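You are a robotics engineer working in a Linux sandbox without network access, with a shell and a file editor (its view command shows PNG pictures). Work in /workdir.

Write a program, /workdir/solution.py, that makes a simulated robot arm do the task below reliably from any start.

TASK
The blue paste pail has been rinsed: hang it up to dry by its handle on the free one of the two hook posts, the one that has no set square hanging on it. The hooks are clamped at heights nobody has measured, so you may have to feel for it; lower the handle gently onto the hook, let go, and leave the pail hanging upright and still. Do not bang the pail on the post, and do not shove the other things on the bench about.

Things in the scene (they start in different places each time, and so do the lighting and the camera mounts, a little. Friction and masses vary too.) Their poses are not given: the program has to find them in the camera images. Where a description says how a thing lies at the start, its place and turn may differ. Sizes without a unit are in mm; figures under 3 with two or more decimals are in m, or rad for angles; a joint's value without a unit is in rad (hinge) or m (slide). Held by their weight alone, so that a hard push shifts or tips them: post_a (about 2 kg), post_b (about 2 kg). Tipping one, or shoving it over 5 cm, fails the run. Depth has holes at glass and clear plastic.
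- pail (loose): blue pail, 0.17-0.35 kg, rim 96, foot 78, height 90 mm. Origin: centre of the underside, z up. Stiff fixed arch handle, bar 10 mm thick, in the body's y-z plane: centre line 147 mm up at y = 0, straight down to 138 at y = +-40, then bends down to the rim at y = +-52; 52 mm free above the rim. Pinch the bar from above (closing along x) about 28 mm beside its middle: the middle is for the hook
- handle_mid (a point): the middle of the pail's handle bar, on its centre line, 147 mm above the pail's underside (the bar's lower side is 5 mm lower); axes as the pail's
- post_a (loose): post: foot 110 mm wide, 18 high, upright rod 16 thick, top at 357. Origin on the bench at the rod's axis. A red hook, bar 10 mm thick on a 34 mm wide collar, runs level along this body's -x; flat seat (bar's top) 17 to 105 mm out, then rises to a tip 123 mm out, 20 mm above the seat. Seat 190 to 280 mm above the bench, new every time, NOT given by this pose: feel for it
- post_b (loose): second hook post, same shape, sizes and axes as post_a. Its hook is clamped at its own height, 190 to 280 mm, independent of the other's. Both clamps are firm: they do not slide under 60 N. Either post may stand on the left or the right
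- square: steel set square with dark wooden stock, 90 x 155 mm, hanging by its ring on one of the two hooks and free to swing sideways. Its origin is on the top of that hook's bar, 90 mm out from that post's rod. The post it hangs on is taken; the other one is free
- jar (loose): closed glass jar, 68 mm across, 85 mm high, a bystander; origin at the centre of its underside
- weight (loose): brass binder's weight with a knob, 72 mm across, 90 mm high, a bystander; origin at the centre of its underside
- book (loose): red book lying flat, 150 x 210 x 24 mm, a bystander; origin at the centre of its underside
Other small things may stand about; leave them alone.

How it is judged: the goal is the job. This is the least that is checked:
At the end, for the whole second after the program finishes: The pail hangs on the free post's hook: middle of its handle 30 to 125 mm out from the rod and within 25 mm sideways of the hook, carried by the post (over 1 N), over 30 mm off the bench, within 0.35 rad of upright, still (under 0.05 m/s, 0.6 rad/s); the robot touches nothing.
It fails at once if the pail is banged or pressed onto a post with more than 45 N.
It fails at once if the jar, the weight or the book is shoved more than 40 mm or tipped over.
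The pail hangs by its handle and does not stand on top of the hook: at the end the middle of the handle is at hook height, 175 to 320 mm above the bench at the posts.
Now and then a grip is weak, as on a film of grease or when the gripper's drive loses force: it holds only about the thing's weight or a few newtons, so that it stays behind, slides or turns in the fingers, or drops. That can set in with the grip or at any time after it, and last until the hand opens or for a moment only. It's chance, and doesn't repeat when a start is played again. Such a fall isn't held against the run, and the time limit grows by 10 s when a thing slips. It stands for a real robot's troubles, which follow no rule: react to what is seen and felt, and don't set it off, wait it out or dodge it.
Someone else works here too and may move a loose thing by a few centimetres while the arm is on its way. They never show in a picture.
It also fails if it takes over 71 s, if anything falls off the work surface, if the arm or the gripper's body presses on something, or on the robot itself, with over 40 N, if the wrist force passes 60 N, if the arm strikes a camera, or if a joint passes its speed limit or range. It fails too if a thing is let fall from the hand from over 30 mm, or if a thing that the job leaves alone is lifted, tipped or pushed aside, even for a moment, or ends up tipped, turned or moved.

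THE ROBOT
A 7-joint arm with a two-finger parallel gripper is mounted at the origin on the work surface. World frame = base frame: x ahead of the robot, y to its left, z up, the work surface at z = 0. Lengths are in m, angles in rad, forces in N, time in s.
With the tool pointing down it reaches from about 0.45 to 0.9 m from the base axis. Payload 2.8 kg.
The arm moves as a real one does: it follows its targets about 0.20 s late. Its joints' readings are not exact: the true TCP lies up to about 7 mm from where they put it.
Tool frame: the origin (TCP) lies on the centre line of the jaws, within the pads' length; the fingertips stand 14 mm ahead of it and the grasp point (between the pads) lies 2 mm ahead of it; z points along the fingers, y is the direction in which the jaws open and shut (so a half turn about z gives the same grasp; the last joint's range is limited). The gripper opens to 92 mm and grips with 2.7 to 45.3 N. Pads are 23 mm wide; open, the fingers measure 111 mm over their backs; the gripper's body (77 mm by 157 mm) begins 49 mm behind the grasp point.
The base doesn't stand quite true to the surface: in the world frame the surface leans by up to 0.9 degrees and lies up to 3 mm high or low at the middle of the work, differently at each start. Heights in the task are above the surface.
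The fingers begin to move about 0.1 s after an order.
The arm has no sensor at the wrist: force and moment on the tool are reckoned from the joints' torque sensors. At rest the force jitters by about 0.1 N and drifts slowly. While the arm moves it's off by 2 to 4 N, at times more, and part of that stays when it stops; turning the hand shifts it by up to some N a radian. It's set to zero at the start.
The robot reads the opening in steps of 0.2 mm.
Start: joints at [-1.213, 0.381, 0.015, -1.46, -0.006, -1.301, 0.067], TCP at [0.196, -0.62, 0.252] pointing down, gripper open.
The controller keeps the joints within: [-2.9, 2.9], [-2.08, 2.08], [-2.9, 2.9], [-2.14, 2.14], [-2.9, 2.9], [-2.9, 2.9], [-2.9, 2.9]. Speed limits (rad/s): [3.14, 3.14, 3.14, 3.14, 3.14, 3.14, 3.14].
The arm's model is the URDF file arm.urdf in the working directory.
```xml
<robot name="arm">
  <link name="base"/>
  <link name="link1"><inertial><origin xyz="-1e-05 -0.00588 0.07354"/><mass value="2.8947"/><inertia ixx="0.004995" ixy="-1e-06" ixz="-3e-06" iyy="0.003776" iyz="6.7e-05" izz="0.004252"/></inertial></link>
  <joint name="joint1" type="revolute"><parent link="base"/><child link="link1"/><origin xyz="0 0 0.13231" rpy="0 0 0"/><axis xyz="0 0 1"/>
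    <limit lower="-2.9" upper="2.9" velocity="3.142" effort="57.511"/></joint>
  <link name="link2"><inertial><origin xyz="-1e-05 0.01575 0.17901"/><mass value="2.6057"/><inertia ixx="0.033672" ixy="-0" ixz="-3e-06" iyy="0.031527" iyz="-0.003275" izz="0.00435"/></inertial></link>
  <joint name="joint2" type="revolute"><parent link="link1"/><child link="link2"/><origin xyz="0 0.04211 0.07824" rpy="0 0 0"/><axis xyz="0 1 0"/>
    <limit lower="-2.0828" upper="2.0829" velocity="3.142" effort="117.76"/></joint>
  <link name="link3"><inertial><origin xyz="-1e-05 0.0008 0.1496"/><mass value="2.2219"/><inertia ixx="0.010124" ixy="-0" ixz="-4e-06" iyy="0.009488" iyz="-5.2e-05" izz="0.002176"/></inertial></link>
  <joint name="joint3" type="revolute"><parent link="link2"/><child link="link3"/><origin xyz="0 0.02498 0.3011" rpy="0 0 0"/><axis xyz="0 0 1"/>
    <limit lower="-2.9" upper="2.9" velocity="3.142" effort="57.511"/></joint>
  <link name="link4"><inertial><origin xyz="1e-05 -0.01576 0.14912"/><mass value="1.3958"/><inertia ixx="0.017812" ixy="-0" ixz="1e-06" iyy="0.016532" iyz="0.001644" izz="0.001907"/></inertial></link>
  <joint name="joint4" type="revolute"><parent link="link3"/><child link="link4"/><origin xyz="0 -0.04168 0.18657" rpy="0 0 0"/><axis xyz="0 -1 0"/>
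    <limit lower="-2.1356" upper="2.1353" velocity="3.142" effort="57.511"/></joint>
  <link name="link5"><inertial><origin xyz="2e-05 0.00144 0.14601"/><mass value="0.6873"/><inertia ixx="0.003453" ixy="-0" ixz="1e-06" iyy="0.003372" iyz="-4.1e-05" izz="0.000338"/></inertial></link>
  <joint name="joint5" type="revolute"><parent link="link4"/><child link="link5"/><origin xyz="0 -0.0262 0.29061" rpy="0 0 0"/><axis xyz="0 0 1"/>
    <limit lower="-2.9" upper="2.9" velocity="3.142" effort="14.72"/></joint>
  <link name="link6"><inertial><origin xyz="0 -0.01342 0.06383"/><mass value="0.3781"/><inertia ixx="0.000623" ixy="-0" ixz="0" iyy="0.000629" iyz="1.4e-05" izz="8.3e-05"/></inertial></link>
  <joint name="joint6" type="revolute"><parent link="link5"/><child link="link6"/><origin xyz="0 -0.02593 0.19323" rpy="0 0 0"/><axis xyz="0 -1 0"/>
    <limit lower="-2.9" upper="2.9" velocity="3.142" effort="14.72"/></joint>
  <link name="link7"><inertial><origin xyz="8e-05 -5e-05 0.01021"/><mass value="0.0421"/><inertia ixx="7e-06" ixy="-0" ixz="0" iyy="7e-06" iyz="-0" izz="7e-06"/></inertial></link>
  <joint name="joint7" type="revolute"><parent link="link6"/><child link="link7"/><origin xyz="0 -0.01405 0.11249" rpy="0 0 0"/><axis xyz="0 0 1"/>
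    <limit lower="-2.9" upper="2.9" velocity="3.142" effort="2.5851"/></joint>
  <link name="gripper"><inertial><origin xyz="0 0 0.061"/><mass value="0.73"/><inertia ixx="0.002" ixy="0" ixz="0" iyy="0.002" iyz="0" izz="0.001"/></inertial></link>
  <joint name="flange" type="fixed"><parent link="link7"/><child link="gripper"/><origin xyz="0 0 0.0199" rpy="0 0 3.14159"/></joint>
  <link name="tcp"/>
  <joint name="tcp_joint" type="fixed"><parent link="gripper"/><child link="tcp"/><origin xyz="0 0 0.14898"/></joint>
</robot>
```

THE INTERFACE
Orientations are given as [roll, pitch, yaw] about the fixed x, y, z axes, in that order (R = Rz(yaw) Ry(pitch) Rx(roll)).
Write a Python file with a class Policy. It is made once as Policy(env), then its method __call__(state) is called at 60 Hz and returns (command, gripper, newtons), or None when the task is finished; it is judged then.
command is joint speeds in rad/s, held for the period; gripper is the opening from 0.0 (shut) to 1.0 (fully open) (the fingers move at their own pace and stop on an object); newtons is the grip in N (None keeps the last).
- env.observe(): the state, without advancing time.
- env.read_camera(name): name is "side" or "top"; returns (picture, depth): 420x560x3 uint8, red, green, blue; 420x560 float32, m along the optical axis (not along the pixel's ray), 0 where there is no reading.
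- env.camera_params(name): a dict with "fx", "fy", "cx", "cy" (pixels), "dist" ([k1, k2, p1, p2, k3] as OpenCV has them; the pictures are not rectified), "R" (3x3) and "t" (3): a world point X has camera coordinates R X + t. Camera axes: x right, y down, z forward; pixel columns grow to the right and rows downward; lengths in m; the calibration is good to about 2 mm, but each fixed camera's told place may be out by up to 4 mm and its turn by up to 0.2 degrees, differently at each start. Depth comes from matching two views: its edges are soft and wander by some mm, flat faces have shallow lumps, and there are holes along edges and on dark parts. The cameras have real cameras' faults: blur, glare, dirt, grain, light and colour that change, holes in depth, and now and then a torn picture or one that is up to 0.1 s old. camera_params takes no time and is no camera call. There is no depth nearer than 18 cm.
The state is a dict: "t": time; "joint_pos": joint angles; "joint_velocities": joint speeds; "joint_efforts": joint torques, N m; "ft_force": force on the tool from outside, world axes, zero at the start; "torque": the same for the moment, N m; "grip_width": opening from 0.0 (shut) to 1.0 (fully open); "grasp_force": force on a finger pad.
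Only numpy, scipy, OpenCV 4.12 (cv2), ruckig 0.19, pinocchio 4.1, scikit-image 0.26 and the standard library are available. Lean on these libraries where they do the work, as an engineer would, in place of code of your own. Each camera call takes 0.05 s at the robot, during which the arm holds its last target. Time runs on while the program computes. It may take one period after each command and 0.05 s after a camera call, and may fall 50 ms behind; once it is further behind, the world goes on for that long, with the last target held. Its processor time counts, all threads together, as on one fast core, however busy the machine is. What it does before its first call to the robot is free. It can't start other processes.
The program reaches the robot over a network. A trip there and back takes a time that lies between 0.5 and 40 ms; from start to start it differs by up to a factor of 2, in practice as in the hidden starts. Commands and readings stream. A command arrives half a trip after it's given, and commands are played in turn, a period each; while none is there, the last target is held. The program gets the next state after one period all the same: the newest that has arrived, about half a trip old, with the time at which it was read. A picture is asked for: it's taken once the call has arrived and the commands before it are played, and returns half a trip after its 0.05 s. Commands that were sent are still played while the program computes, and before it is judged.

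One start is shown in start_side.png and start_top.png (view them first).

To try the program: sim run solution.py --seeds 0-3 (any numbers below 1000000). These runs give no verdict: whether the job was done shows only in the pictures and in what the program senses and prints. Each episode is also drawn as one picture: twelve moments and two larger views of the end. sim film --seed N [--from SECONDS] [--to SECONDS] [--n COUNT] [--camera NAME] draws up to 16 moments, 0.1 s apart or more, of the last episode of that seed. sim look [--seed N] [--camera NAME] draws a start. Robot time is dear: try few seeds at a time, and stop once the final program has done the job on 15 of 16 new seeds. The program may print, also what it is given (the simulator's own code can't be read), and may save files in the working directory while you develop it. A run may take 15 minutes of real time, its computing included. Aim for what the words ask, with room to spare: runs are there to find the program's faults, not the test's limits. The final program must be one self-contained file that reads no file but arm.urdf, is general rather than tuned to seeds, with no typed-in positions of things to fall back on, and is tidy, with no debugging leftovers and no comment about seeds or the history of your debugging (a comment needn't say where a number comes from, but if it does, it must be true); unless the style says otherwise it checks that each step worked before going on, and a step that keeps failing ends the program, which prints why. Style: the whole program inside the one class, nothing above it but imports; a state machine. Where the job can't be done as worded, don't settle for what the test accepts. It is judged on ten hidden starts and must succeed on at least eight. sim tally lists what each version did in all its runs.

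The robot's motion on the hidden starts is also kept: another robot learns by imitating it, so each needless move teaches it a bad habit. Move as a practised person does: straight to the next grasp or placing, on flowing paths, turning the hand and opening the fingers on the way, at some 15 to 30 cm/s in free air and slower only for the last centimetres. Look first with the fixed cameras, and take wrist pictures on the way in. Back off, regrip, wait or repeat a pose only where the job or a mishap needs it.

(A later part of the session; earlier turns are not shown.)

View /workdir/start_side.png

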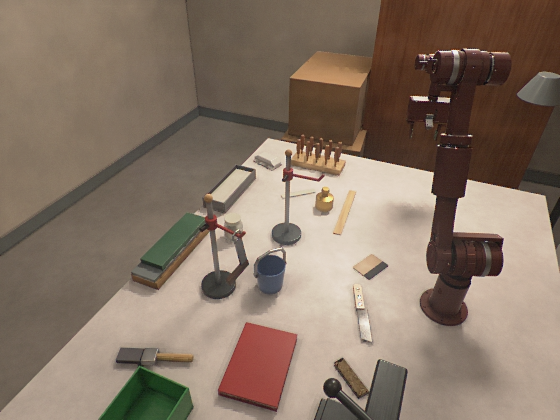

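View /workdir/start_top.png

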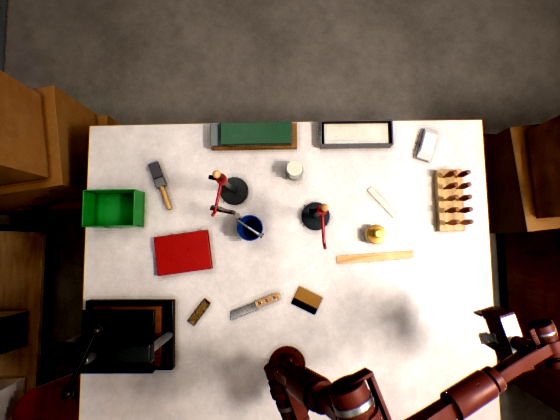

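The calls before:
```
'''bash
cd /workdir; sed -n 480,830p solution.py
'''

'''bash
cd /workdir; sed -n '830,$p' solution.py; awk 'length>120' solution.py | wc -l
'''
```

```text
        """The cost of turning the last joint far, and near its limits, as the hand goes on through `poses`."""
        poses = [self.target, *poses]
        wrists = np.array([self.place(pose, [0, 0, -self.WRIST]) for pose in poses])
        jaws = np.array([pose.rotation[:, 1] for pose in poses])
        headings = np.unwrap(np.arctan2(jaws[:, 1], jaws[:, 0]))
        angles = np.arctan2(wrists[:, 1], wrists[:, 0]) - headings
        angles += self.joints[6] - angles[0]
        return 0.1 * max(np.abs(angles[1:]).max() - 2.3, 0) + 0.002 * np.abs(np.diff(headings)).sum()

    def choose_grip(self):
        """The pinch on the handle that leaves the most room, both at the pail and at the hook."""
        hung = self.yaw_of(self.pail_on_hook(0, 0))
        turn = (self.yaw_of(self.pail) - hung + np.pi / 2) % np.pi - np.pi / 2
        pail = self.pose(self.pail.translation, hung + turn)
        balls, others = self.obstacles(), self.obstacles(with_free=False)
        grips = []
        for side, (lean, out, lean_cost), (*gate, gate_cost) in product((-1, 1), self.LEANS, self.GATES):
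            pails = [pail, self.pose(0.04 * self.UP) * pail, self.pail_on_hook(*gate), self.pail_on_hook(out, 0)]
            hands = [self.hand_on_pail(side, lean, facing) for facing in (-1, 1)]
            twists = [self.twist([p * hand for p in pails[1:3]]) for hand in hands]
            hand = hands[np.argmin(twists)]
            poses = [p * hand for p in pails]
            cramp = self.cramp(*self.stacked(poses[:2]), balls).sum() + self.cramp(*self.stacked(poses[2:]), others, hand).sum()
            # On the far side of the handle the hand does not hide the pail and the hook from the side camera.
            hides = self.local(pail, self.cameras["side"].pose.translation)[1] * side > 0
            grips.append(SimpleNamespace(pail=pail, hand=hand, opening=self.WIDE, width=2 * self.BAR, newtons=self.FIRM,
                                         gate=gate, out=out, ahead=0.0,
                                         cost=cramp + min(twists) + lean_cost + gate_cost + 0.005 * hides))
        return min(grips, key=lambda grip: grip.cost)

    def choose_righting_grip(self):
        """A grip from which a lying pail can be stood up; `standing` is the hand's last pose, beside the stood pail.

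        Pinched lightly by the handle, the pail swings upright as it is lifted. Where the handle is out of
        reach, it is held by the foot and turned past the point of balance.
        """
        def turned(pitch, lean, yaw):
            return pin.exp3(np.array([0, pitch, 0.0])) @ pin.exp3(np.array([lean, 0, 0.0])) @ pin.rpy.rpyToMatrix(np.pi, 0, yaw)

        axis = self.pail.rotation[:, 2]
        ground = self.pose([*self.pail.translation[:2], 0], np.arctan2(axis[1], axis[0]))
        handle, foot = self.local(ground, self.place(self.pail, [(0, 0, self.ARCH[1][0] - 0.001), (0, 0, 0.011)]))
        grips = []
        for pitch, lean, yaw in product((0.0, 0.35, 0.7), (0.0, 0.35, -0.35, 0.7, -0.7), (np.pi / 2, -np.pi / 2)):
            hand = pin.SE3(turned(pitch, lean, yaw), handle)
            askew = abs((ground * hand).rotation[:, 2] @ self.pail.rotation[:, 1])
            grips.append(SimpleNamespace(
                hand=hand, standing=pin.SE3(turned(0, 0, yaw), self.ARCH[1][0] * self.UP), opening=0.042, width=0.0115,
                newtons=self.LIGHT, via=self.place(ground, [handle + [-0.02, 0, 0.1], (0.03, 0, 0.185)]),
                cost=0.004 * abs(pitch - 0.35) + 0.03 * askew ** 2))
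        for lean in (0.0, 0.3, -0.3):
            rotation = turned(-0.1, lean, np.pi)
            grips.append(SimpleNamespace(
                hand=pin.SE3(rotation, foot - 0.006 * rotation[:, 2]), opening=self.OPENING, width=0.082, newtons=self.FIRM,
                standing=pin.SE3(turned(-1.17, 0, np.pi), np.array([0.0, 0.0, 0.027])),
                via=self.place(ground, [foot + 0.07 * self.UP]), cost=0.04 + 0.01 * abs(lean)))
        poses = [ground * grip.hand for grip in grips]
        for grip, pose, cramp in zip(grips, poses, self.cramp(*self.stacked(poses), self.obstacles())):
            grip.pail, grip.cost = ground, grip.cost + cramp + self.twist([pose])
        return min(grips, key=lambda grip: grip.cost)

    def find_spot(self, near, hand):
        """A pose for the standing pail close to `near`, with room for `hand` and for the next grasp; and its cost."""
        steps = np.arange(-0.21, 0.211, 0.035)
        shifts = np.array([(x, y, 0) for x in steps for y in steps])
        balls, again = np.r_[self.obstacles(), self.flat_things], self.hand_on_pail(0, 0, 1)
        overhead = np.linalg.norm((near.translation + shifts)[:, None, :2] - balls[balls[:, 2] > 0.15, :2], axis=2).min(1)
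        askew = abs(near.rotation[:, 1] @ self.free.pose.rotation[:, 0])
        cost = 0.2 * np.linalg.norm(shifts, axis=1) + np.maximum(0.13 - overhead, 0) + 0.02 * askew + self.twist([near * hand])
        for pose, held in ((near * hand, None), (near * again, again)):
            cost += self.cramp(pose.translation + shifts, np.tile(pose.rotation, (len(shifts), 1, 1)), balls, held)
        return self.pose(shifts[cost.argmin()]) * near, cost.min()

    def curve(self, controls, rotation, turning=(0.0, 0.85), count=80):
        """Poses along a spline from the present target; the hand turns to `rotation` over the span `turning`."""
        controls = np.vstack([self.target.translation, *controls])
        degree = min(3, len(controls) - 1)
        knots = np.r_[np.zeros(degree), np.linspace(0, 1, len(controls) - degree + 1), np.ones(degree)]
        positions = BSpline(knots, controls, degree)(np.linspace(0, 1, count))
        travel = np.r_[0, np.cumsum(np.linalg.norm(np.diff(positions, axis=0), axis=1) + 1e-9)]
        share = np.clip((travel / travel[-1] - turning[0]) / (turning[1] - turning[0]), 0, 1)
        turns = np.outer(share * share * (3 - 2 * share), pin.log3(rotation @ self.target.rotation.T))
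        return SimpleNamespace(positions=positions, travel=travel, turns=turns, start=self.target.rotation.copy(),
                               rotations=Rotation.from_rotvec(turns).as_matrix() @ self.target.rotation)

    def best_curve(self, options, rotation, turning, hand=None):
        """Of the control polygons in `options`, the one that best trades length for room."""
        balls = self.obstacles()
        curves = [(self.curve(controls, rotation, turning, 28), controls) for controls in options]
        best, lowest = None, np.inf
        for curve, controls in sorted(curves, key=lambda pair: pair[0].travel[-1]):
            if curve.travel[-1] > lowest:
                break
            room = self.clearance(curve.positions, curve.rotations, balls, hand)
            wanted = np.minimum(room[0] + 0.15 * curve.travel, room[-1] + 0.15 * (curve.travel[-1] - curve.travel))
            cramped = np.max((wanted.clip(None, 0.05) - room) / wanted.clip(0.01, 0.05)).clip(0)
            folded = np.max(0.004 - self.spare_reach(curve.positions, curve.rotations)).clip(0)
            cost = curve.travel[-1] + 0.6 * cramped ** 2 + 8 * folded
            if cost < lowest:
                best, lowest = controls, cost
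        curve = self.curve(best, rotation, turning)
        curve.cost = lowest
        return curve

    def plan_approach(self):
        goal = self.grip.pail * self.grip.hand
        here, end = self.target.translation, goal.translation
        scale = np.clip(np.linalg.norm(end - here) / 0.3, 0.3, 1)
        inward = -self.unit(end * [1, 1, 0])
        sideways, jaws = self.unit(-goal.rotation[:, 2] * [1, 1, 0]), goal.rotation[:, 1]
        options = []
        for slant, rise, pull in product((0.0, 0.45, 1.0), (0.0, 0.07, 0.15, 0.25), (-0.06, 0.0, 0.08)):
            down = self.UP + slant * sideways
            down = self.unit(down - jaws * (down @ jaws))
            over = end + max(0.12 * scale, 0.05) * down + scale * 0.6 * (rise * self.UP + max(pull, 0) * inward)
            options.append([(here + over) / 2 + scale * (rise * self.UP + pull * inward), over, end + 0.04 * down, end])
        curve = self.best_curve(options, goal.rotation, (0.0, 0.85))
        return self.timed(curve, ((0.01, 0.05), (0.05, 0.09), (0.13, 0.28)))

    def plan_carry(self):
        goal = self.pail_on_hook(*self.grip.gate) * self.grip.hand
        here, end = self.target.translation, goal.translation
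        out = self.free.pose.rotation[:, 0]
        options = []
        if end[2] - here[2] > 0.03:
            for lift, back, run in product((0.04, 0.09, 0.15), (-0.04, 0.0, 0.05, 0.1, 0.16), (0.025, 0.05)):
                lifted = here + lift * self.UP + max(back, 0) * 0.6 * out
                entry = end + run * out
                options.append([here + 0.025 * self.UP, lifted, (lifted + entry) / 2 + back * out, entry, end + 0.012 * out, end])
        else:
            options = [[here + back * out, end + back * out, end] for back in (0.015, 0.04, 0.07)]
        curve = self.best_curve(options, goal.rotation, (0.08, 0.9), self.grip.hand)
        return self.timed(curve, ((0.012, 0.06), (0.08, 0.22)), end_speed=0.06)

    def plan_thread(self):
        """Along the hook and down onto its seat, allowing for how far ahead of its place the pail was seen."""
        out = self.grip.out + np.clip(self.grip.ahead, -0.008, 0.008)
        stations = [(0.9 * self.grip.gate[0], self.THREAD_LIFT), (0.135, self.THREAD_LIFT), (0.112, self.THREAD_LIFT),
                    (out, self.THREAD_LIFT), (out, 0.018), (out, -self.FEEL_BELOW)]
        poses = [self.pail_on_hook(*station) * self.grip.hand for station in stations]
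        curve = self.curve([p.translation for p in poses], poses[0].rotation, (0.0, 0.3))
        slow = self.FEEL_BELOW + 0.005
        return self.timed(curve, ((slow, 0.011), (slow + 0.008, 0.045), (slow + 0.03, 0.08)),
                          start_speed=0.0 if self.path is None else self.path.end_speed)

    def plan_unthread(self):
        stations = [(self.grip.out, self.THREAD_LIFT), (self.grip.out, self.THREAD_LIFT), (0.135, self.THREAD_LIFT), self.grip.gate]
        poses = [self.pail_on_hook(*station) * self.grip.hand for station in stations]
        return self.timed(self.curve([pose.translation for pose in poses], poses[0].rotation), ((0.0, 0.06),))

    def plan_level(self, sideways):
        """Turn about the hook so as to bring the pail's body back by `sideways`."""
        angle = np.clip(-sideways / (self.ARCH[1][0] - self.BAR - self.CENTRE[2]), -0.3, 0.3)
        hook = self.place(self.free.pose, [0, 0, self.free.seat - self.BAR])
        goal = self.motion(0, angle * self.free.pose.rotation[:, 0], hook) * self.target
        # Leaning the hand less would bring its body against the rod.
        rotation = goal.rotation if goal.translation[2] < self.target.translation[2] else self.target.rotation
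        return self.timed(self.curve([goal.translation], rotation, (0.0, 1.0)), ((0.0, 0.015),))

    def plan_put_down(self, via, spots, hand):
        """Through the points `via` and down onto the best of `spots`, which are pairs of (pail's pose, cost)."""
        here, out = via[-1] if len(via) else self.target.translation, self.free.pose.rotation[:, 0]
        curves = []
        for spot, cost in spots:
            goal = spot * hand
            over = goal.translation + max(0.7 * (here[2] - goal.translation[2]), 0.002) * self.UP
            options = [[*(point + 0.7 * back * out for point in via), (here + over) / 2 + back * out + rise * self.UP,
                        over, goal.translation - 0.004 * self.UP]
                       for back, rise in product((0.0, 0.05, 0.1), (0.0, 0.06))]
            curves.append(self.best_curve(options, goal.rotation, (0.1, 0.85), hand))
            curves[-1].cost += 4 * cost
        return self.timed(min(curves, key=lambda curve: curve.cost), ((0.015, 0.03), (0.05, 0.15)))

    def plan_step_aside(self):
        here = self.target.translation
        bearing = np.arctan2(here[1], here[0]) - 0.35
        end = np.array([0.41 * np.cos(bearing), 0.41 * np.sin(bearing), self.ASIDE_HEIGHT])
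        upright = pin.Quaternion.FromTwoVectors(self.target.rotation[:, 2], -self.UP).matrix() @ self.target.rotation
        inward = -self.unit(here * [1, 1, 0])
        options = [[here + rise * self.UP + pull * inward, end] for rise, pull in product((0.04, 0.15), (0.0, 0.1))]
        return self.timed(self.best_curve(options, upright, (0.0, 1.0)), ((0.0, 0.22),))

    def timed(self, curve, limits, start_speed=0.0, end_speed=0.0, acceleration=0.5):
        """Give a curve its times; `limits` are pairs of (distance still to go, top speed)."""
        steps = np.diff(curve.travel)
        speeds = np.interp(curve.travel[-1] - curve.travel, *zip(*limits))
        headings = self.unit(np.diff(curve.positions, axis=0))
        bend = np.linalg.norm(np.diff(headings, axis=0), axis=1) / steps[1:] + 1e-9
        speeds[1:-1] = np.minimum(speeds[1:-1], np.sqrt(1.5 * acceleration / bend))
        speeds[1:] = np.minimum(speeds[1:], 1.0 * steps / (np.linalg.norm(np.diff(curve.turns, axis=0), axis=1) + 1e-12))
        speeds[0], speeds[-1] = start_speed, end_speed
        for i, step in enumerate(steps):
            speeds[i + 1] = min(speeds[i + 1], np.sqrt(speeds[i] ** 2 + 2 * acceleration * step))
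        for i, step in reversed(list(enumerate(steps))):
            speeds[i] = min(speeds[i], np.sqrt(speeds[i + 1] ** 2 + 2 * acceleration * step))
        times = np.r_[0, np.cumsum(2 * steps / (speeds[1:] + speeds[:-1]))]
        return SimpleNamespace(duration=times[-1], length=curve.travel[-1], start=curve.start, end_speed=speeds[-1],
                               travel=CubicHermiteSpline(times, curve.travel, speeds),
                               at=CubicSpline(curve.travel, np.c_[curve.positions, curve.turns]))

    # ------------------------------------------------------------------ motion

    def start(self, path):
        self.path, self.clock, self.pace = path, 0.0, 1.0

    def follow(self, path):
        self.start(path)
        while self.moving():
            yield

    def moving(self):
        return self.path is not None and self.clock < self.path.duration

    def remaining(self):
        return self.path.length - self.path.travel(self.clock)

    def arrived(self):
        return np.abs(self.state["joint_velocities"]).max() < 0.06

    def halt(self):
        self.path = None

    def brake(self):
        for self.pace in np.linspace(1, 0, 10):
            yield
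        self.halt()

    def retrace(self, distance):
        """Run the path backwards, by `distance` at most."""
        limit = self.remaining() + distance
        while self.clock > 0 and self.remaining() < limit:
            self.pace = -min(1.0, 0.08 / max(self.path.travel(self.clock, 1), 1e-3))
            yield
        self.halt()
        yield from self.wait(0.3)

    def wait(self, seconds, until=lambda: False):
        for _ in range(round(seconds / self.DT)):
            if until():
                return
            yield

    def let_go(self, opening):
        self.opening = opening
        yield from self.wait(1.0, until=lambda: self.width() > min(opening - 0.003, self.grip.width + 0.012))

    def back_off(self, distance):
        """Draw the hand back along its fingers, and on up if it would still be lower than the pail's handle."""
        end = self.target.translation - distance * self.target.rotation[:, 2]
        rise = [[*end[:2], 0.2]] if end[2] < 0.17 else []
        curve = self.curve([end] * (1 + len(rise)) + rise, self.target.rotation)
        yield from self.follow(self.timed(curve, ((0.0, 0.18),)))

    def joint_speeds(self):
        """Advance along the path by one period and give the joint speeds that follow it."""
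        if self.path is not None:
            self.clock = np.clip(self.clock + self.pace * self.DT, 0.0, self.path.duration)
            point = self.path.at(self.path.travel(self.clock))
            self.target = pin.SE3(pin.exp3(point[3:]) @ self.path.start, point[:3])
        if self.target is None:
            return np.zeros(7)
        goal = self.base.inverse() * self.target
        jacobian = pin.computeFrameJacobian(self.model, self.data, self.joints, self.tcp_frame, pin.LOCAL_WORLD_ALIGNED)
        tcp = pin.updateFramePlacement(self.model, self.data, self.tcp_frame)
        error = np.r_[goal.translation - tcp.translation, pin.log3(goal.rotation @ tcp.rotation.T)]
        # Position comes before orientation, and what freedom is left keeps the elbow upright.
        weights = np.array([1, 1, 1, 0.1, 0.1, 0.1])
        posture = np.diag([1, 1, 3, 1, 1, 1, 1]) * 0.003
        drift = -0.01 * self.joints * (np.arange(7) == 2) * self.moving()
        low = np.maximum(self.model.lowerPositionLimit + 0.025 - self.joints, -self.TOP_SPEEDS * self.DT)
        high = np.minimum(self.model.upperPositionLimit - 0.025 - self.joints, self.TOP_SPEEDS * self.DT)
        step = lsq_linear(np.r_[jacobian * weights[:, None], posture], np.r_[error * weights, posture @ drift],
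                          (low, high), method="bvls").x
        self.joints = self.joints + step
        return step / self.DT

    # ------------------------------------------------------------------ geometry

    @staticmethod
    def pose(position, yaw=0.0):
        return pin.SE3(pin.rpy.rpyToMatrix(0.0, 0.0, float(yaw)), np.array(position, float))

    @staticmethod
    def motion(shift, turn, centre):
        """A turn, given as a rotation vector, about `centre`, followed by a shift."""
        rotation = pin.exp3(np.array(turn, float))
        return pin.SE3(rotation, centre - rotation @ centre + shift)

    @staticmethod
    def place(pose, points):
        return np.asarray(points) @ pose.rotation.T + pose.translation

    @staticmethod
    def local(pose, points):
        return (np.asarray(points) - pose.translation) @ pose.rotation

    @staticmethod
    def unit(vectors):
        return vectors / (np.linalg.norm(vectors, axis=-1, keepdims=True) + 1e-12)

    @staticmethod
    def yaw_of(pose):
        return np.arctan2(pose.rotation[1, 0], pose.rotation[0, 0])

    @staticmethod
    def tilt_of(pose):
        return np.arccos(np.clip(pose.rotation[2, 2], -1, 1))

    # ------------------------------------------------------------------ cameras

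    def make_camera(self, name):
        """Calibration, and the ray through every pixel."""
        p = self.env.camera_params(name)
        matrix = np.array([[p["fx"], 0, p["cx"]], [0, p["fy"], p["cy"]], [0, 0, 1]])
        pixels = np.dstack(np.meshgrid(np.arange(560.0), np.arange(420.0)))
        flat = cv2.undistortPoints(pixels.reshape(-1, 1, 2), matrix, np.array(p["dist"], float))
        rays = np.dstack([flat.reshape(420, 560, 2), np.ones((420, 560))]).astype(np.float32)
        return SimpleNamespace(matrix=matrix, dist=np.array(p["dist"], float), rays=rays, name=name,
                               told=pin.SE3(np.array(p["R"], float), np.array(p["t"], float)).inverse())

    def cameras_as_told(self):
        for camera in self.cameras.values():
            camera.pose, camera.gain, camera.depth_scale = camera.told.copy(), np.ones(3), 1.0

    def take(self, name):
        """A picture, with the hand's pose at about the moment it was taken."""
        picture, depth = self.env.read_camera(name)
        joints = (np.array(self.state["joint_pos"]) + self.env.observe()["joint_pos"]) / 2
        return SimpleNamespace(camera=self.cameras[name], picture=picture, depth=depth, tcp=self.tcp_at(joints))

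    def take_both(self):
        return [self.take("top"), self.take("side")]

    def project(self, camera, points):
        """Pixel columns and rows of bench points."""
        p = self.local(camera.pose, points)
        x, y = p[..., 0] / p[..., 2], p[..., 1] / p[..., 2]
        k1, k2, p1, p2, k3 = camera.dist
        r2 = x * x + y * y
        radial = 1 + r2 * (k1 + r2 * (k2 + r2 * k3))
        u = x * radial + 2 * p1 * x * y + p2 * (r2 + 2 * x * x)
        v = y * radial + 2 * p2 * x * y + p1 * (r2 + 2 * y * y)
        m = camera.matrix
        return (m[0, 0] * u + m[0, 2]).astype(np.float32), (m[1, 1] * v + m[1, 2]).astype(np.float32)

    def colours(self, view, points):
        """White-balanced colour (bench = 1) at a 2-D array of bench points."""
        u, v = self.project(view.camera, points)
        return cv2.remap(view.picture, u, v, cv2.INTER_LINEAR) * view.camera.gain

    def cloud(self, view, box, step=1):
```

```text
    def cloud(self, view, box, step=1):
        """Points and colours of the pixels that lie within box = (low corner, high corner)."""
        camera, (low, high) = view.camera, np.array(box, float)
        corners = np.array(np.meshgrid(*zip(low, high))).reshape(3, -1).T
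        u, v = self.project(camera, corners)
        window = np.s_[max(int(v.min()), 0):max(int(v.max()) + 2, 1):step,
                       max(int(u.min()), 0):max(int(u.max()) + 2, 1):step]
        depth = view.depth[window][..., None] * camera.depth_scale
        points = self.place(camera.pose, (camera.rays[window] * depth).reshape(-1, 3))
        keep = ((points > low) & (points < high)).all(1)
        return points[keep], view.picture[window].reshape(-1, 3)[keep] * camera.gain

    def fit_bench(self, view):
        """The bench top's slopes and its height at the middle of the work, and its colour."""
        points, colours = self.cloud(view, ((0.3, -0.45, -0.03), (0.8, 0.45, 0.03)), step=3)
        design = np.c_[(points - self.MIDDLE)[:, :2], np.ones(len(points))]
        flat = np.ones(len(points), bool)
        for _ in range(5):
            plane = np.linalg.lstsq(design[flat], points[flat, 2], rcond=None)[0]
            error = points[:, 2] - design @ plane
            flat = np.abs(error) < 2.5 * error[flat].std()
        return plane, np.median(colours[flat], 0)

    def level_cameras(self, views):
        """Make the bench top the plane z = 0, for the cameras and for the arm."""
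        def levelling(slopes, height):
            return self.motion(-height * self.UP, (-slopes[1], slopes[0], 0), self.MIDDLE)

        planes, colours = zip(*map(self.fit_bench, views))
        # Most of the height that depth shows is the cameras' own error, so only a part of it is believed.
        height = 0.3 * np.mean(planes, 0)[2]
        self.base = levelling(np.mean(planes, 0), height)
        for view, plane, colour in zip(views, planes, colours):
            view.camera.pose = levelling(plane, height + 0.3 * (plane[2] - height)) * view.camera.pose
            view.camera.gain = view.camera.gain / colour
            self.scale_depth(view)

    def scale_depth(self, view):
        """Scale a camera's depth so that it puts the bench top at z = 0."""
        eye = view.camera.pose.translation[2]
        view.camera.depth_scale *= eye / (eye - self.fit_bench(view)[0][2])

    # ------------------------------------------------------------------ model fitting

    def bar_outline(self, eye, start, end, radius, count):
        """Points and outward normals on the two visible edges of a round bar."""
        axis = np.linspace(start, end, count)
        normals = self.unit(np.cross(np.subtract(end, start), axis - eye))
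        return np.r_[axis + radius * normals, axis - radius * normals], np.r_[normals, -normals]

    def cone_outline(self, eye, bottom, top, count):
        """Outline of a solid cone about z; bottom and top are (radius, height)."""
        angles = np.arange(count) * 2 * np.pi / count
        radial = np.c_[np.cos(angles), np.sin(angles), np.zeros(count)]
        up = np.array([0.0, 0.0, 1.0])
        low, high = radial * bottom[0] + up * bottom[1], radial * top[0] + up * top[1]
        wall = self.unit(radial - up * (top[0] - bottom[0]) / (top[1] - bottom[1]))
        facing = np.sum(wall * (eye - low), 1) > 0
        points = np.where((facing == (eye[2] > top[1]))[:, None], low, high)
        normals = self.unit(np.cross(np.cross(up, radial), points - eye))
        normals *= np.sign(np.sum(normals * (points - up * (top[1] + bottom[1]) / 2), 1))[:, None]
        for i in np.flatnonzero(facing != np.roll(facing, 1)):
            line = np.linspace(low[i] + low[i - 1], high[i] + high[i - 1], count // 5 + 2)[1:-1] / 2
            points = np.r_[points, line]
            normals = np.r_[normals, np.tile(self.unit(wall[i] + wall[i - 1]), (len(line), 1))]
        return points, normals

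    def find_edges(self, view, pose, outline, tint, reach):
        """Search across an outline for the place where `tint` (weights of R, G, B) falls off.

        Gives a row for each point of the outline that is not hidden: point, normal, offset along it, weight.
        """
        points, normals = self.place(pose, outline[0]), outline[1] @ pose.rotation.T
        spacing = 0.001
        offsets = np.arange(-reach - 0.004, reach + 0.0045, spacing)
        profile = self.colours(view, points[:, None] + offsets[:, None] * normals[:, None]) @ np.array(tint)
        fall = -ndimage.gaussian_filter1d(profile, 1.5, axis=1, order=1)[:, 3:-3]
        peak = np.argmax(fall[:, 1:-1], 1) + 1
        before, height, after = (fall[np.arange(len(fall)), peak + k] for k in (-1, 0, 1))
        found = self.BLEED + offsets[peak + 3] + spacing * np.clip(
            (before - after) / np.minimum(2 * (before + after - 2 * height), -1e-9), -0.5, 0.5)
        weight = np.clip(height / max(np.percentile(height, 70), 0.015), 0, 1) ** 2
        weight *= (height >= before) & (height >= after)
        return np.c_[points, normals, found, weight][~self.hidden(view, points)]

    def hidden(self, view, points):
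        """Which points have something well in front of them."""
        u, v = self.project(view.camera, points)
        around = np.array([(0, 0), (2, 0), (-2, 0), (0, 2), (0, -2)], np.float32)
        depth = cv2.remap(view.depth, u + around[:, :1], v + around[:, 1:], cv2.INTER_NEAREST)
        return ((depth > 0) & (depth < self.local(view.camera.pose, points)[:, 2] - 0.075)).any(0)

    @staticmethod
    def support(rows, moves):
        """The share of the outline in sight on which an edge was found, once it has been moved by `moves`."""
        return np.sum((rows[:, 7] > 0.2) & (np.abs(rows[:, 6] - moves) < 0.002)) / max(len(rows), 20)

    @staticmethod
    def robust_step(jacobian, error, weight, scale, prior, prior_error=0.0):
        """Outlier-resistant least-squares step; `prior` holds each unknown's standard deviation."""
        stiffness = 1 / np.maximum(prior, 1e-6) ** 2
        step = np.zeros(len(prior))
        for widen in (3, 2, 1, 1):
            w = weight / scale ** 2 / (1 + ((error - jacobian @ step) / (widen * scale)) ** 2) ** 2
            step = np.linalg.solve(jacobian.T @ (jacobian * w[:, None]) + np.diag(stiffness),
                                   jacobian.T @ (w * error) + stiffness * prior_error)
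        return step

    @staticmethod
    def vote(points, weights, box, kernel, cell):
        """Plan-view map of the weighted points, filtered with kernel(distance); and its cell centres."""
        edges = [np.arange(box[0][i], box[1][i] + cell, cell) for i in (0, 1)]
        grid = np.histogram2d(points[:, 0], points[:, 1], edges, weights=weights)[0]
        span = np.arange(-16, 17) * cell
        score = cv2.filter2D(grid, -1, kernel(np.hypot(*np.meshgrid(span, span))), borderType=cv2.BORDER_CONSTANT)
        return score, np.dstack(np.meshgrid(*[e[:-1] + cell / 2 for e in edges], indexing="ij"))

    def on_robot(self, points):
        """Which points may belong to the arm or the hand."""
        pin.forwardKinematics(self.model, self.data, self.state["joint_pos"])
        joints = [self.base.act(self.data.oMi[i].translation) for i in (1, 2, 4, 6, 7)]
        near = self.hand_distance(self.local(self.measured_tcp(), points), self.OPENING) < 0.008
        for a, b, radius in zip(joints, joints[1:], (0.16, 0.15, 0.12, 0.06)):
            along = np.clip((points - a) @ (b - a) / ((b - a) @ (b - a)), 0, 1)
            near |= np.linalg.norm(points - a - along[:, None] * (b - a), axis=1) < radius
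        return near

    # ------------------------------------------------------------------ posts

    def find_rods(self, views, box, count):
        """Plan positions of the tallest thin things: the rods above their hooks."""
        box = ((*box[0][:2], 0.29), (*box[1][:2], 0.37))
        points = np.vstack([self.cloud(view, box)[0] for view in views])
        points = points[~self.on_robot(points)]
        score, cells = self.vote(points, None, box, lambda r: np.exp(-(r / 0.012) ** 2) - 0.15 * (r < 0.05), 0.004)
        rods = []
        for _ in range(count):
            best = np.unravel_index(score.argmax(), score.shape)
            if score[best] > 6:
                rods.append(cells[best])
            score[np.linalg.norm(cells - cells[best], axis=2) < 0.1] = 0
        return rods

    def find_hook(self, views, rod, yaws, seats):
        """The post whose hook, of those given by `yaws` and `seats`, best covers a thin red line."""
        yaw, seat, out = np.meshgrid(yaws, seats, np.linspace(0.025, 0.1, 8), indexing="ij")
        along = np.stack([np.cos(yaw), np.sin(yaw), 0 * yaw], -1).reshape(-1, 8, 3)
        axis = along * out.reshape(-1, 8, 1) + [*rod, 0] + (seat.reshape(-1, 8, 1) - self.BAR) * [0, 0, 1]
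        score = 0
        for view in views:
            across = 0.011 * self.unit(np.cross(along[:, 0], axis[:, 4] - view.camera.pose.translation))[:, None]
            left, middle, right = (self.colours(view, axis + k * across) @ np.array(self.RED) for k in (-1, 0, 1))
            score = score + np.sqrt(np.clip(middle - (left + right) / 2, 0, None)).mean(1)
        best = np.argmax(score)
        return SimpleNamespace(pose=self.pose([*rod, 0], yaw.reshape(-1, 8)[best, 0]), seat=seat.reshape(-1, 8)[best, 0])

    def post_edges(self, view, post, reach):
        """The post's edges in one view, each row followed by its Jacobian for x, y, yaw and seat height."""
        eye = self.local(post.pose, view.camera.pose.translation)
        level = post.seat - self.BAR
        bar = self.bar_outline(eye, (0.028, 0, level), (0.1, 0, level), self.BAR, 16)
        ramp = self.bar_outline(eye, (0.107, 0, level + 0.005), (0.119, 0, level + 0.019), self.BAR, 4)
        collar = self.bar_outline(eye, (0, 0, level - 0.012), (0, 0, level + 0.012), 0.017, 5)
        sight = self.unit(self.BALL_CENTRE - eye)
        across = self.unit(np.cross(sight, [1.0, 0, 0]))
        angles = np.linspace(0, 2 * np.pi, 14, endpoint=False)[:, None]
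        ring = np.cos(angles) * across + np.sin(angles) * np.cross(sight, across)
        foot = self.cone_outline(eye, (0.055, 0), (0.055, 0.018), 28)
        hook = np.vstack([self.find_edges(view, post.pose, part, self.RED, reach) for part in (bar, ramp, collar)])
        rows = np.vstack([hook, self.find_edges(view, post.pose, foot, self.DARK, reach),
                          self.find_edges(view, post.pose, (self.BALL_CENTRE + self.BALL * ring, ring), self.TAN, reach)])
        turn = np.cross(rows[:, :3] - post.pose.translation, rows[:, 3:6])[:, 2]
        return np.c_[rows, rows[:, 3:5], turn, rows[:, 5] * (np.arange(len(rows)) < len(hook))]

    def step_post(self, post, step):
        return SimpleNamespace(seat=post.seat + step[3],
                               pose=self.pose(post.pose.translation + [*step[:2], 0], self.yaw_of(post.pose) + step[2]))

    def fit_post(self, views, post, seat_prior=0.01):
        """Refine a post on its edges. Returns it and its outline's support."""
        for reach in (0.008, 0.005, 0.003):
            rows = np.vstack([self.post_edges(view, post, reach) for view in views])
            step = self.robust_step(rows[:, 8:], rows[:, 6], rows[:, 7], 0.0015, (0.01, 0.01, 0.1, seat_prior))
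            post = self.step_post(post, step)
        return post, self.support(rows, rows[:, 8:] @ step)

    def adjust_cameras(self, views, posts):
        """Move the cameras, within their mounting error, until they agree about the posts. Returns the posts."""
        prior, moved = [0.02, 0.02, 0.1, 0.02] * 2 + ([0.002] * 3 + [0.003] * 3) * 2, np.zeros(20)
        for reach in (0.007, 0.005, 0.003):
            blocks = []
            for (i, post), (j, view) in product(enumerate(posts), enumerate(views)):
                rows = self.post_edges(view, post, reach)
                block = np.c_[np.zeros((len(rows), 20)), rows[:, 6:8]]
                block[:, 4 * i:4 * i + 4] = rows[:, 8:]
                block[:, 8 + 6 * j:14 + 6 * j] = -np.c_[rows[:, 3:6], np.cross(rows[:, :3] - self.MIDDLE, rows[:, 3:6])]
                blocks.append(block)
            rows = np.vstack(blocks)
            step = self.robust_step(rows[:, :20], rows[:, 20], rows[:, 21], 0.002, prior, -moved)
            moved[8:] += step[8:]
            posts = [self.step_post(post, step[4 * i:]) for i, post in enumerate(posts)]
            for view, move in zip(views, step[8:].reshape(2, 6)):
                view.camera.pose = self.motion(move[:3], move[3:], self.MIDDLE) * view.camera.pose
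        for view in views:
            self.scale_depth(view)
        return posts

    def square_evidence(self, views, post, pail):
        """Signs of the set square on a hook: depth points under it, the dark stock, the ring across the red."""
        centre = self.place(post.pose, [0.09, 0, post.seat - 0.1])
        points = np.vstack([self.cloud(view, (centre - 0.06, centre + 0.06))[0] for view in views])
        points = points[self.pail_distance(self.local(pail, points)) > 0.01]
        p = self.local(post.pose, points)
        count = np.sum((np.abs(p[:, 0] - 0.09) < 0.015) & (np.abs(p[:, 1]) < 0.05) & (p[:, 2] < post.seat - 0.05))
        stock = np.linspace((0.09, -0.04, post.seat - 0.15), (0.09, 0.035, post.seat - 0.135), 12)
        bar = np.linspace((0.03, 0, post.seat - self.BAR), (0.094, 0, post.seat - self.BAR), 33)
        dark, ring = [], []
        for view in views:
            shades = self.colours(view, self.place(post.pose, stock + [[[-0.016, 0, 0]], [[0, 0, 0]], [[0.016, 0, 0]]])).mean(2)
            dark.append(np.mean(shades[1] < 0.7 * np.maximum(shades[0], shades[2])))
            red = self.colours(view, self.place(post.pose, bar)[None])[0] @ np.array(self.RED)
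            ring.append(np.clip(1 - red[-6:].min() / max(np.median(red[:-8]), 0.05), 0, 1))
        return np.mean([min(count / 120, 1), np.mean(dark), np.mean(ring)])

    def pail_distance(self, points):
        """Distance from points in the pail's frame to its body and its handle."""
        x, y, z = np.abs(points[..., 0]), np.abs(points[..., 1]), points[..., 2]
        radius = np.interp(z, (self.FOOT[1], self.RIM[1]), (self.FOOT[0], self.RIM[0]))
        body = np.hypot(np.maximum(np.hypot(x, y) - radius, 0), np.maximum(np.abs(z - 0.045) - 0.045, 0))
        arch = np.hypot(np.maximum(y - 0.04, 0), z - np.interp(y, *self.ARCH).clip(0.138))
        legs = np.hypot(y - 0.051, np.maximum(np.abs(z - 0.105) - 0.025, 0))
        return np.minimum(body, np.hypot(x, np.minimum(arch, legs)) - self.BAR)

    @staticmethod
    def thinned(points):
        """The mean of the points in each 2 cm cube that holds several."""
        _, cube, counts = np.unique(np.floor(points / 0.02) @ [1e6, 1e3, 1], return_inverse=True, return_counts=True)
        return np.array([np.bincount(cube, axis) / counts for axis in points.T]).T[counts >= 4]

    def find_flat_things(self, view):
        """Balls that cover the things too flat to show in depth, found by their not being grey or blue."""
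        points, colours = self.cloud(view, ((*self.WORK[0][:2], -0.01), (*self.WORK[1][:2], 0.012)))
        points = self.thinned(points[colours[:, :2].max(1) > 1.25 * colours[:, 2] + 0.05] * [1, 1, 0])
        return np.c_[points, np.full(len(points), 0.008)]

    def find_clutter(self, views):
        """Balls that cover whatever else stands on the bench."""
        box = ((0.15, -0.75, 0.011), (0.9, 0.6, 0.2))
        solid = [SimpleNamespace(camera=view.camera, picture=view.picture, depth=view.depth * (
            cv2.morphologyEx(view.depth, cv2.MORPH_GRADIENT, np.ones((3, 3))) < 0.03)) for view in views]
        points = np.vstack([self.cloud(view, box)[0] for view in solid])
        points = self.thinned(points)
        known = self.on_robot(points) | (self.pail_distance(self.local(self.pail, points)) < 0.025)
        for post in (self.free, self.taken):
            p = self.local(post.pose, points)
            known |= (np.hypot(p[:, 0], p[:, 1]) < 0.07) | (p[:, 2] > 0.11) & (np.hypot(p[:, 0] - 0.06, p[:, 1]) < 0.1)
        p = self.local(self.taken.pose, points)
        known |= (np.abs(p[:, 0] - 0.09) < 0.025) & (np.abs(p[:, 1]) < 0.06)
        return np.c_[points[~known], np.full(np.sum(~known), 0.008)]

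    # ------------------------------------------------------------------ pail

    def blueness(self, colours):
        return np.clip((colours @ np.array(self.BLUE)) / (colours.mean(-1) + 0.1) / 0.3, 0, 1)

    def find_pail(self, views, fallen=False):
        """The pail on the bench, and the support for it. After a fall it may stand on the book or lie on its side."""
        box = ((*self.WORK[0][:2], 0.03), (*self.WORK[1][:2], self.RIM[1]))
        points, colours = map(np.vstack, zip(*[self.cloud(view, box) for view in views]))
        blue = self.blueness(colours)
        score, cells = self.vote(points, 0.1 + blue, box, lambda r: np.exp(-((r - 0.044) / 0.007) ** 2), 0.004)
        centre = cells[np.unravel_index(score.argmax(), score.shape)]
        fits = [self.fit_pail(views, self.pose([*centre, 0]), (0.02, 0.02, 0, 0, 0, 0))]
        if fallen and fits[0][1] < 0.7:
            fits.append(self.fit_pail(views, self.pose([*centre, 0.02]), (0.02, 0.02, 0.005, 0.03, 0.03, 0)))
            score, cells = self.vote(points, blue, box, lambda r: 1.0 * (r < 0.05), 0.004)
            centre = cells[np.unravel_index(score.argmax(), score.shape)]
            on_side = self.motion(0, (0, np.pi / 2 - self.TAPER, 0), np.zeros(3)) * self.pose(-self.CENTRE)
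            guesses = [self.pose([*centre, 0.044], yaw) * on_side for yaw in np.arange(12) * np.pi / 6]
            loose = (0.03, 0.03, 0.002, 0.01, 0.01, 0.5)
            lying = [self.fit_pail(views, guess, loose, self.CENTRE, (0.025, 0.016, 0.009, 0.005)) for guess in guesses]
            fits.append(self.fit_pail(views, max(lying, key=lambda fit: fit[1])[0], loose, self.CENTRE))
        pail, support = max(fits, key=lambda fit: fit[1] * self.explained(fit[0], points[blue > 0.5]) ** 2)
        return self.fit_handle(views, pail), support

    def explained(self, pail, points):
        """The share of the points near the pail that lie on its wall or its bottom."""
        p = self.local(pail, points[np.linalg.norm(points - self.place(pail, self.CENTRE), axis=1) < 0.1])
        off_wall = np.hypot(p[:, 0], p[:, 1]) - self.FOOT[0] - self.TAPER * p[:, 2]
        on_pail = (np.minimum(np.abs(off_wall), np.abs(p[:, 2])) < 0.005) & (self.pail_distance(p) < 0.005)
        return on_pail.sum() / (len(p) + 1)

    def pail_wall(self, view, pail, reach):
        """Depth points on the pail's wall, as find_edges gives them."""
        centre = self.place(pail, self.CENTRE)
        points, colours = self.cloud(view, (centre - 0.08, centre + 0.08))
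        p = self.local(pail, points)
        radius = np.hypot(p[:, 0], p[:, 1]) + 1e-9
        normals = self.unit(np.c_[p[:, :2] / radius[:, None], np.full(len(p), -self.TAPER)]) @ pail.rotation.T
        facing = np.sum(normals * self.unit(view.camera.pose.translation - points), 1)
        offset = radius - self.FOOT[0] - self.TAPER * p[:, 2] + self.WALL * (facing < 0)
        keep = (np.abs(offset) < reach + 0.008) & (p[:, 2] > 0.015) & (p[:, 2] < 0.07) & (np.abs(facing) > 0.33)
        return np.c_[points, normals, offset, 0.2 * (0.2 + self.blueness(colours))][keep]

    def seen_through(self, view, pail):
        """The share of the places inside the pail's body at which the camera sees what lies behind it."""
        points = self.place(pail, np.mgrid[-0.025:0.026:0.0125, -0.025:0.026:0.0125, 0.015:0.076:0.02].reshape(3, -1).T)
        u, v = self.project(view.camera, points)
        depth = cv2.remap(view.depth, u[None], v[None], cv2.INTER_NEAREST)[0]
        seen = self.local(pail, self.place(view.camera.pose, self.local(view.camera.pose, points) * (
            depth * view.camera.depth_scale / self.local(view.camera.pose, points)[:, 2])[:, None]))
        return np.mean((depth > self.local(view.camera.pose, points)[:, 2]) & (self.pail_distance(seen) > 0.012))

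    def fit_pail(self, views, pail, prior, pivot=(0, 0, 0), reaches=(0.009, 0.005, 0.003)):
        """Refine the pail's body on its outline and wall. Returns the pose and the support for it, 0 to 1.

        `prior` gives the standard deviations of its shift and of its turn about `pivot`, in bench axes.
        """
        moved = np.zeros(7)
        for reach in reaches:
            edges = np.vstack([self.find_edges(view, pail, self.cone_outline(
                self.local(pail, view.camera.pose.translation), self.FOOT, self.RIM, 48), self.DARK_BLUE, reach) for view in views])
            rows = np.vstack([edges, *[self.pail_wall(view, pail, reach) for view in views]])
            is_edge = np.arange(len(rows)) < len(edges)
            centre = self.place(pail, pivot)
            # The seventh unknown swells the outline, whose apparent size depends on the light.
            jacobian = np.c_[rows[:, 3:6], np.cross(rows[:, :3] - centre, rows[:, 3:6]), is_edge]
            scale = np.where(is_edge, max(0.0015, reach / 6), 0.004)
            step = self.robust_step(jacobian, rows[:, 6], rows[:, 7], scale, (*prior, 0.0005), -moved)
            moved[:6] += step[:6]
            pail = self.motion(step[:3], step[3:6], centre) * pail
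        return pail, self.support(edges, jacobian[is_edge] @ step) * (1 - self.seen_through(views[-1], pail))

    def fit_handle(self, views, pail):
        """Turn the pail about its axis so that its handle lies on a thin line in the pictures and on the depth points."""
        turns = np.arange(-np.pi / 2, np.pi / 2, 0.03)
        y = np.r_[-0.05, -0.047, -0.044, np.linspace(-0.04, 0.04, 17), 0.044, 0.047, 0.05]
        along = np.c_[-np.sin(turns), np.cos(turns), 0 * turns]
        bar = self.place(pail, along[:, None] * y[:, None] + np.interp(np.abs(y), *self.ARCH)[:, None] * self.UP)
        centre = self.place(pail, [0, 0, 0.13])
        score = np.zeros(len(turns))
        for view in views:
            across = 0.009 * self.unit(np.cross(np.gradient(bar, axis=1), centre - view.camera.pose.translation))
            left, middle, right = (self.colours(view, bar + k * across)[..., :2].mean(-1) for k in (-1, 0, 1))
            score += np.sqrt(np.abs(middle - np.median([left, middle, right], 0))).mean(1)
            points = self.cloud(view, (centre - 0.07, centre + 0.07))[0]
            p = self.local(pail, points[~self.on_robot(points) & (points[:, 2] > 0.025)])
            p = p[(p[:, 2] > 0.11) & (p[:, 2] < 0.158) & (np.hypot(p[:, 0], p[:, 1]) < 0.062)]
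            off_plane = p[:, :1] * np.cos(turns) + p[:, 1:2] * np.sin(turns)
            score += 0.7 * np.exp(-(off_plane / 0.008) ** 2).sum(0) / (len(p) + 20)
        weights = np.clip(score - 0.9 * score.max(), 1e-12, None) * (np.cos(2 * (turns - turns[score.argmax()])) > 0.5)
        return pail * self.pose([0, 0, 0], np.angle(weights @ np.exp(2j * turns)) / 2)

    def hand_distance(self, points, opening):
        """Signed distance from points in the tool frame to the fingers, the gripper's body and the wrist."""
        boxes = (((0, 0, -0.0165), (0.0115, opening / 2 + 0.01, 0.0305)),
                 ((0, 0, -0.1), (0.0385, 0.0785, 0.053)),
                 ((-0.045, 0, -0.07), (0.018, 0.015, 0.015)),
                 ((0, 0, -0.2), (0.025, 0.025, 0.05)))
        distance = np.linalg.norm(points - [0, 0, -0.31], axis=-1) - 0.085
        for centre, half in boxes:
            x, y, z = (np.abs(points[..., i] - centre[i]) - half[i] for i in range(3))
            outside = np.sqrt(np.maximum(x, 0) ** 2 + np.maximum(y, 0) ** 2 + np.maximum(z, 0) ** 2)
            distance = np.minimum(distance, outside + np.minimum(np.maximum(np.maximum(x, y), z), 0))
        return distance

    def measured_tcp(self):
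        return self.tcp_at(self.state["joint_pos"])

    def tcp_at(self, joints):
        pin.framesForwardKinematics(self.model, self.data, joints)
        return self.base * self.data.oMf[self.tcp_frame]
20
```

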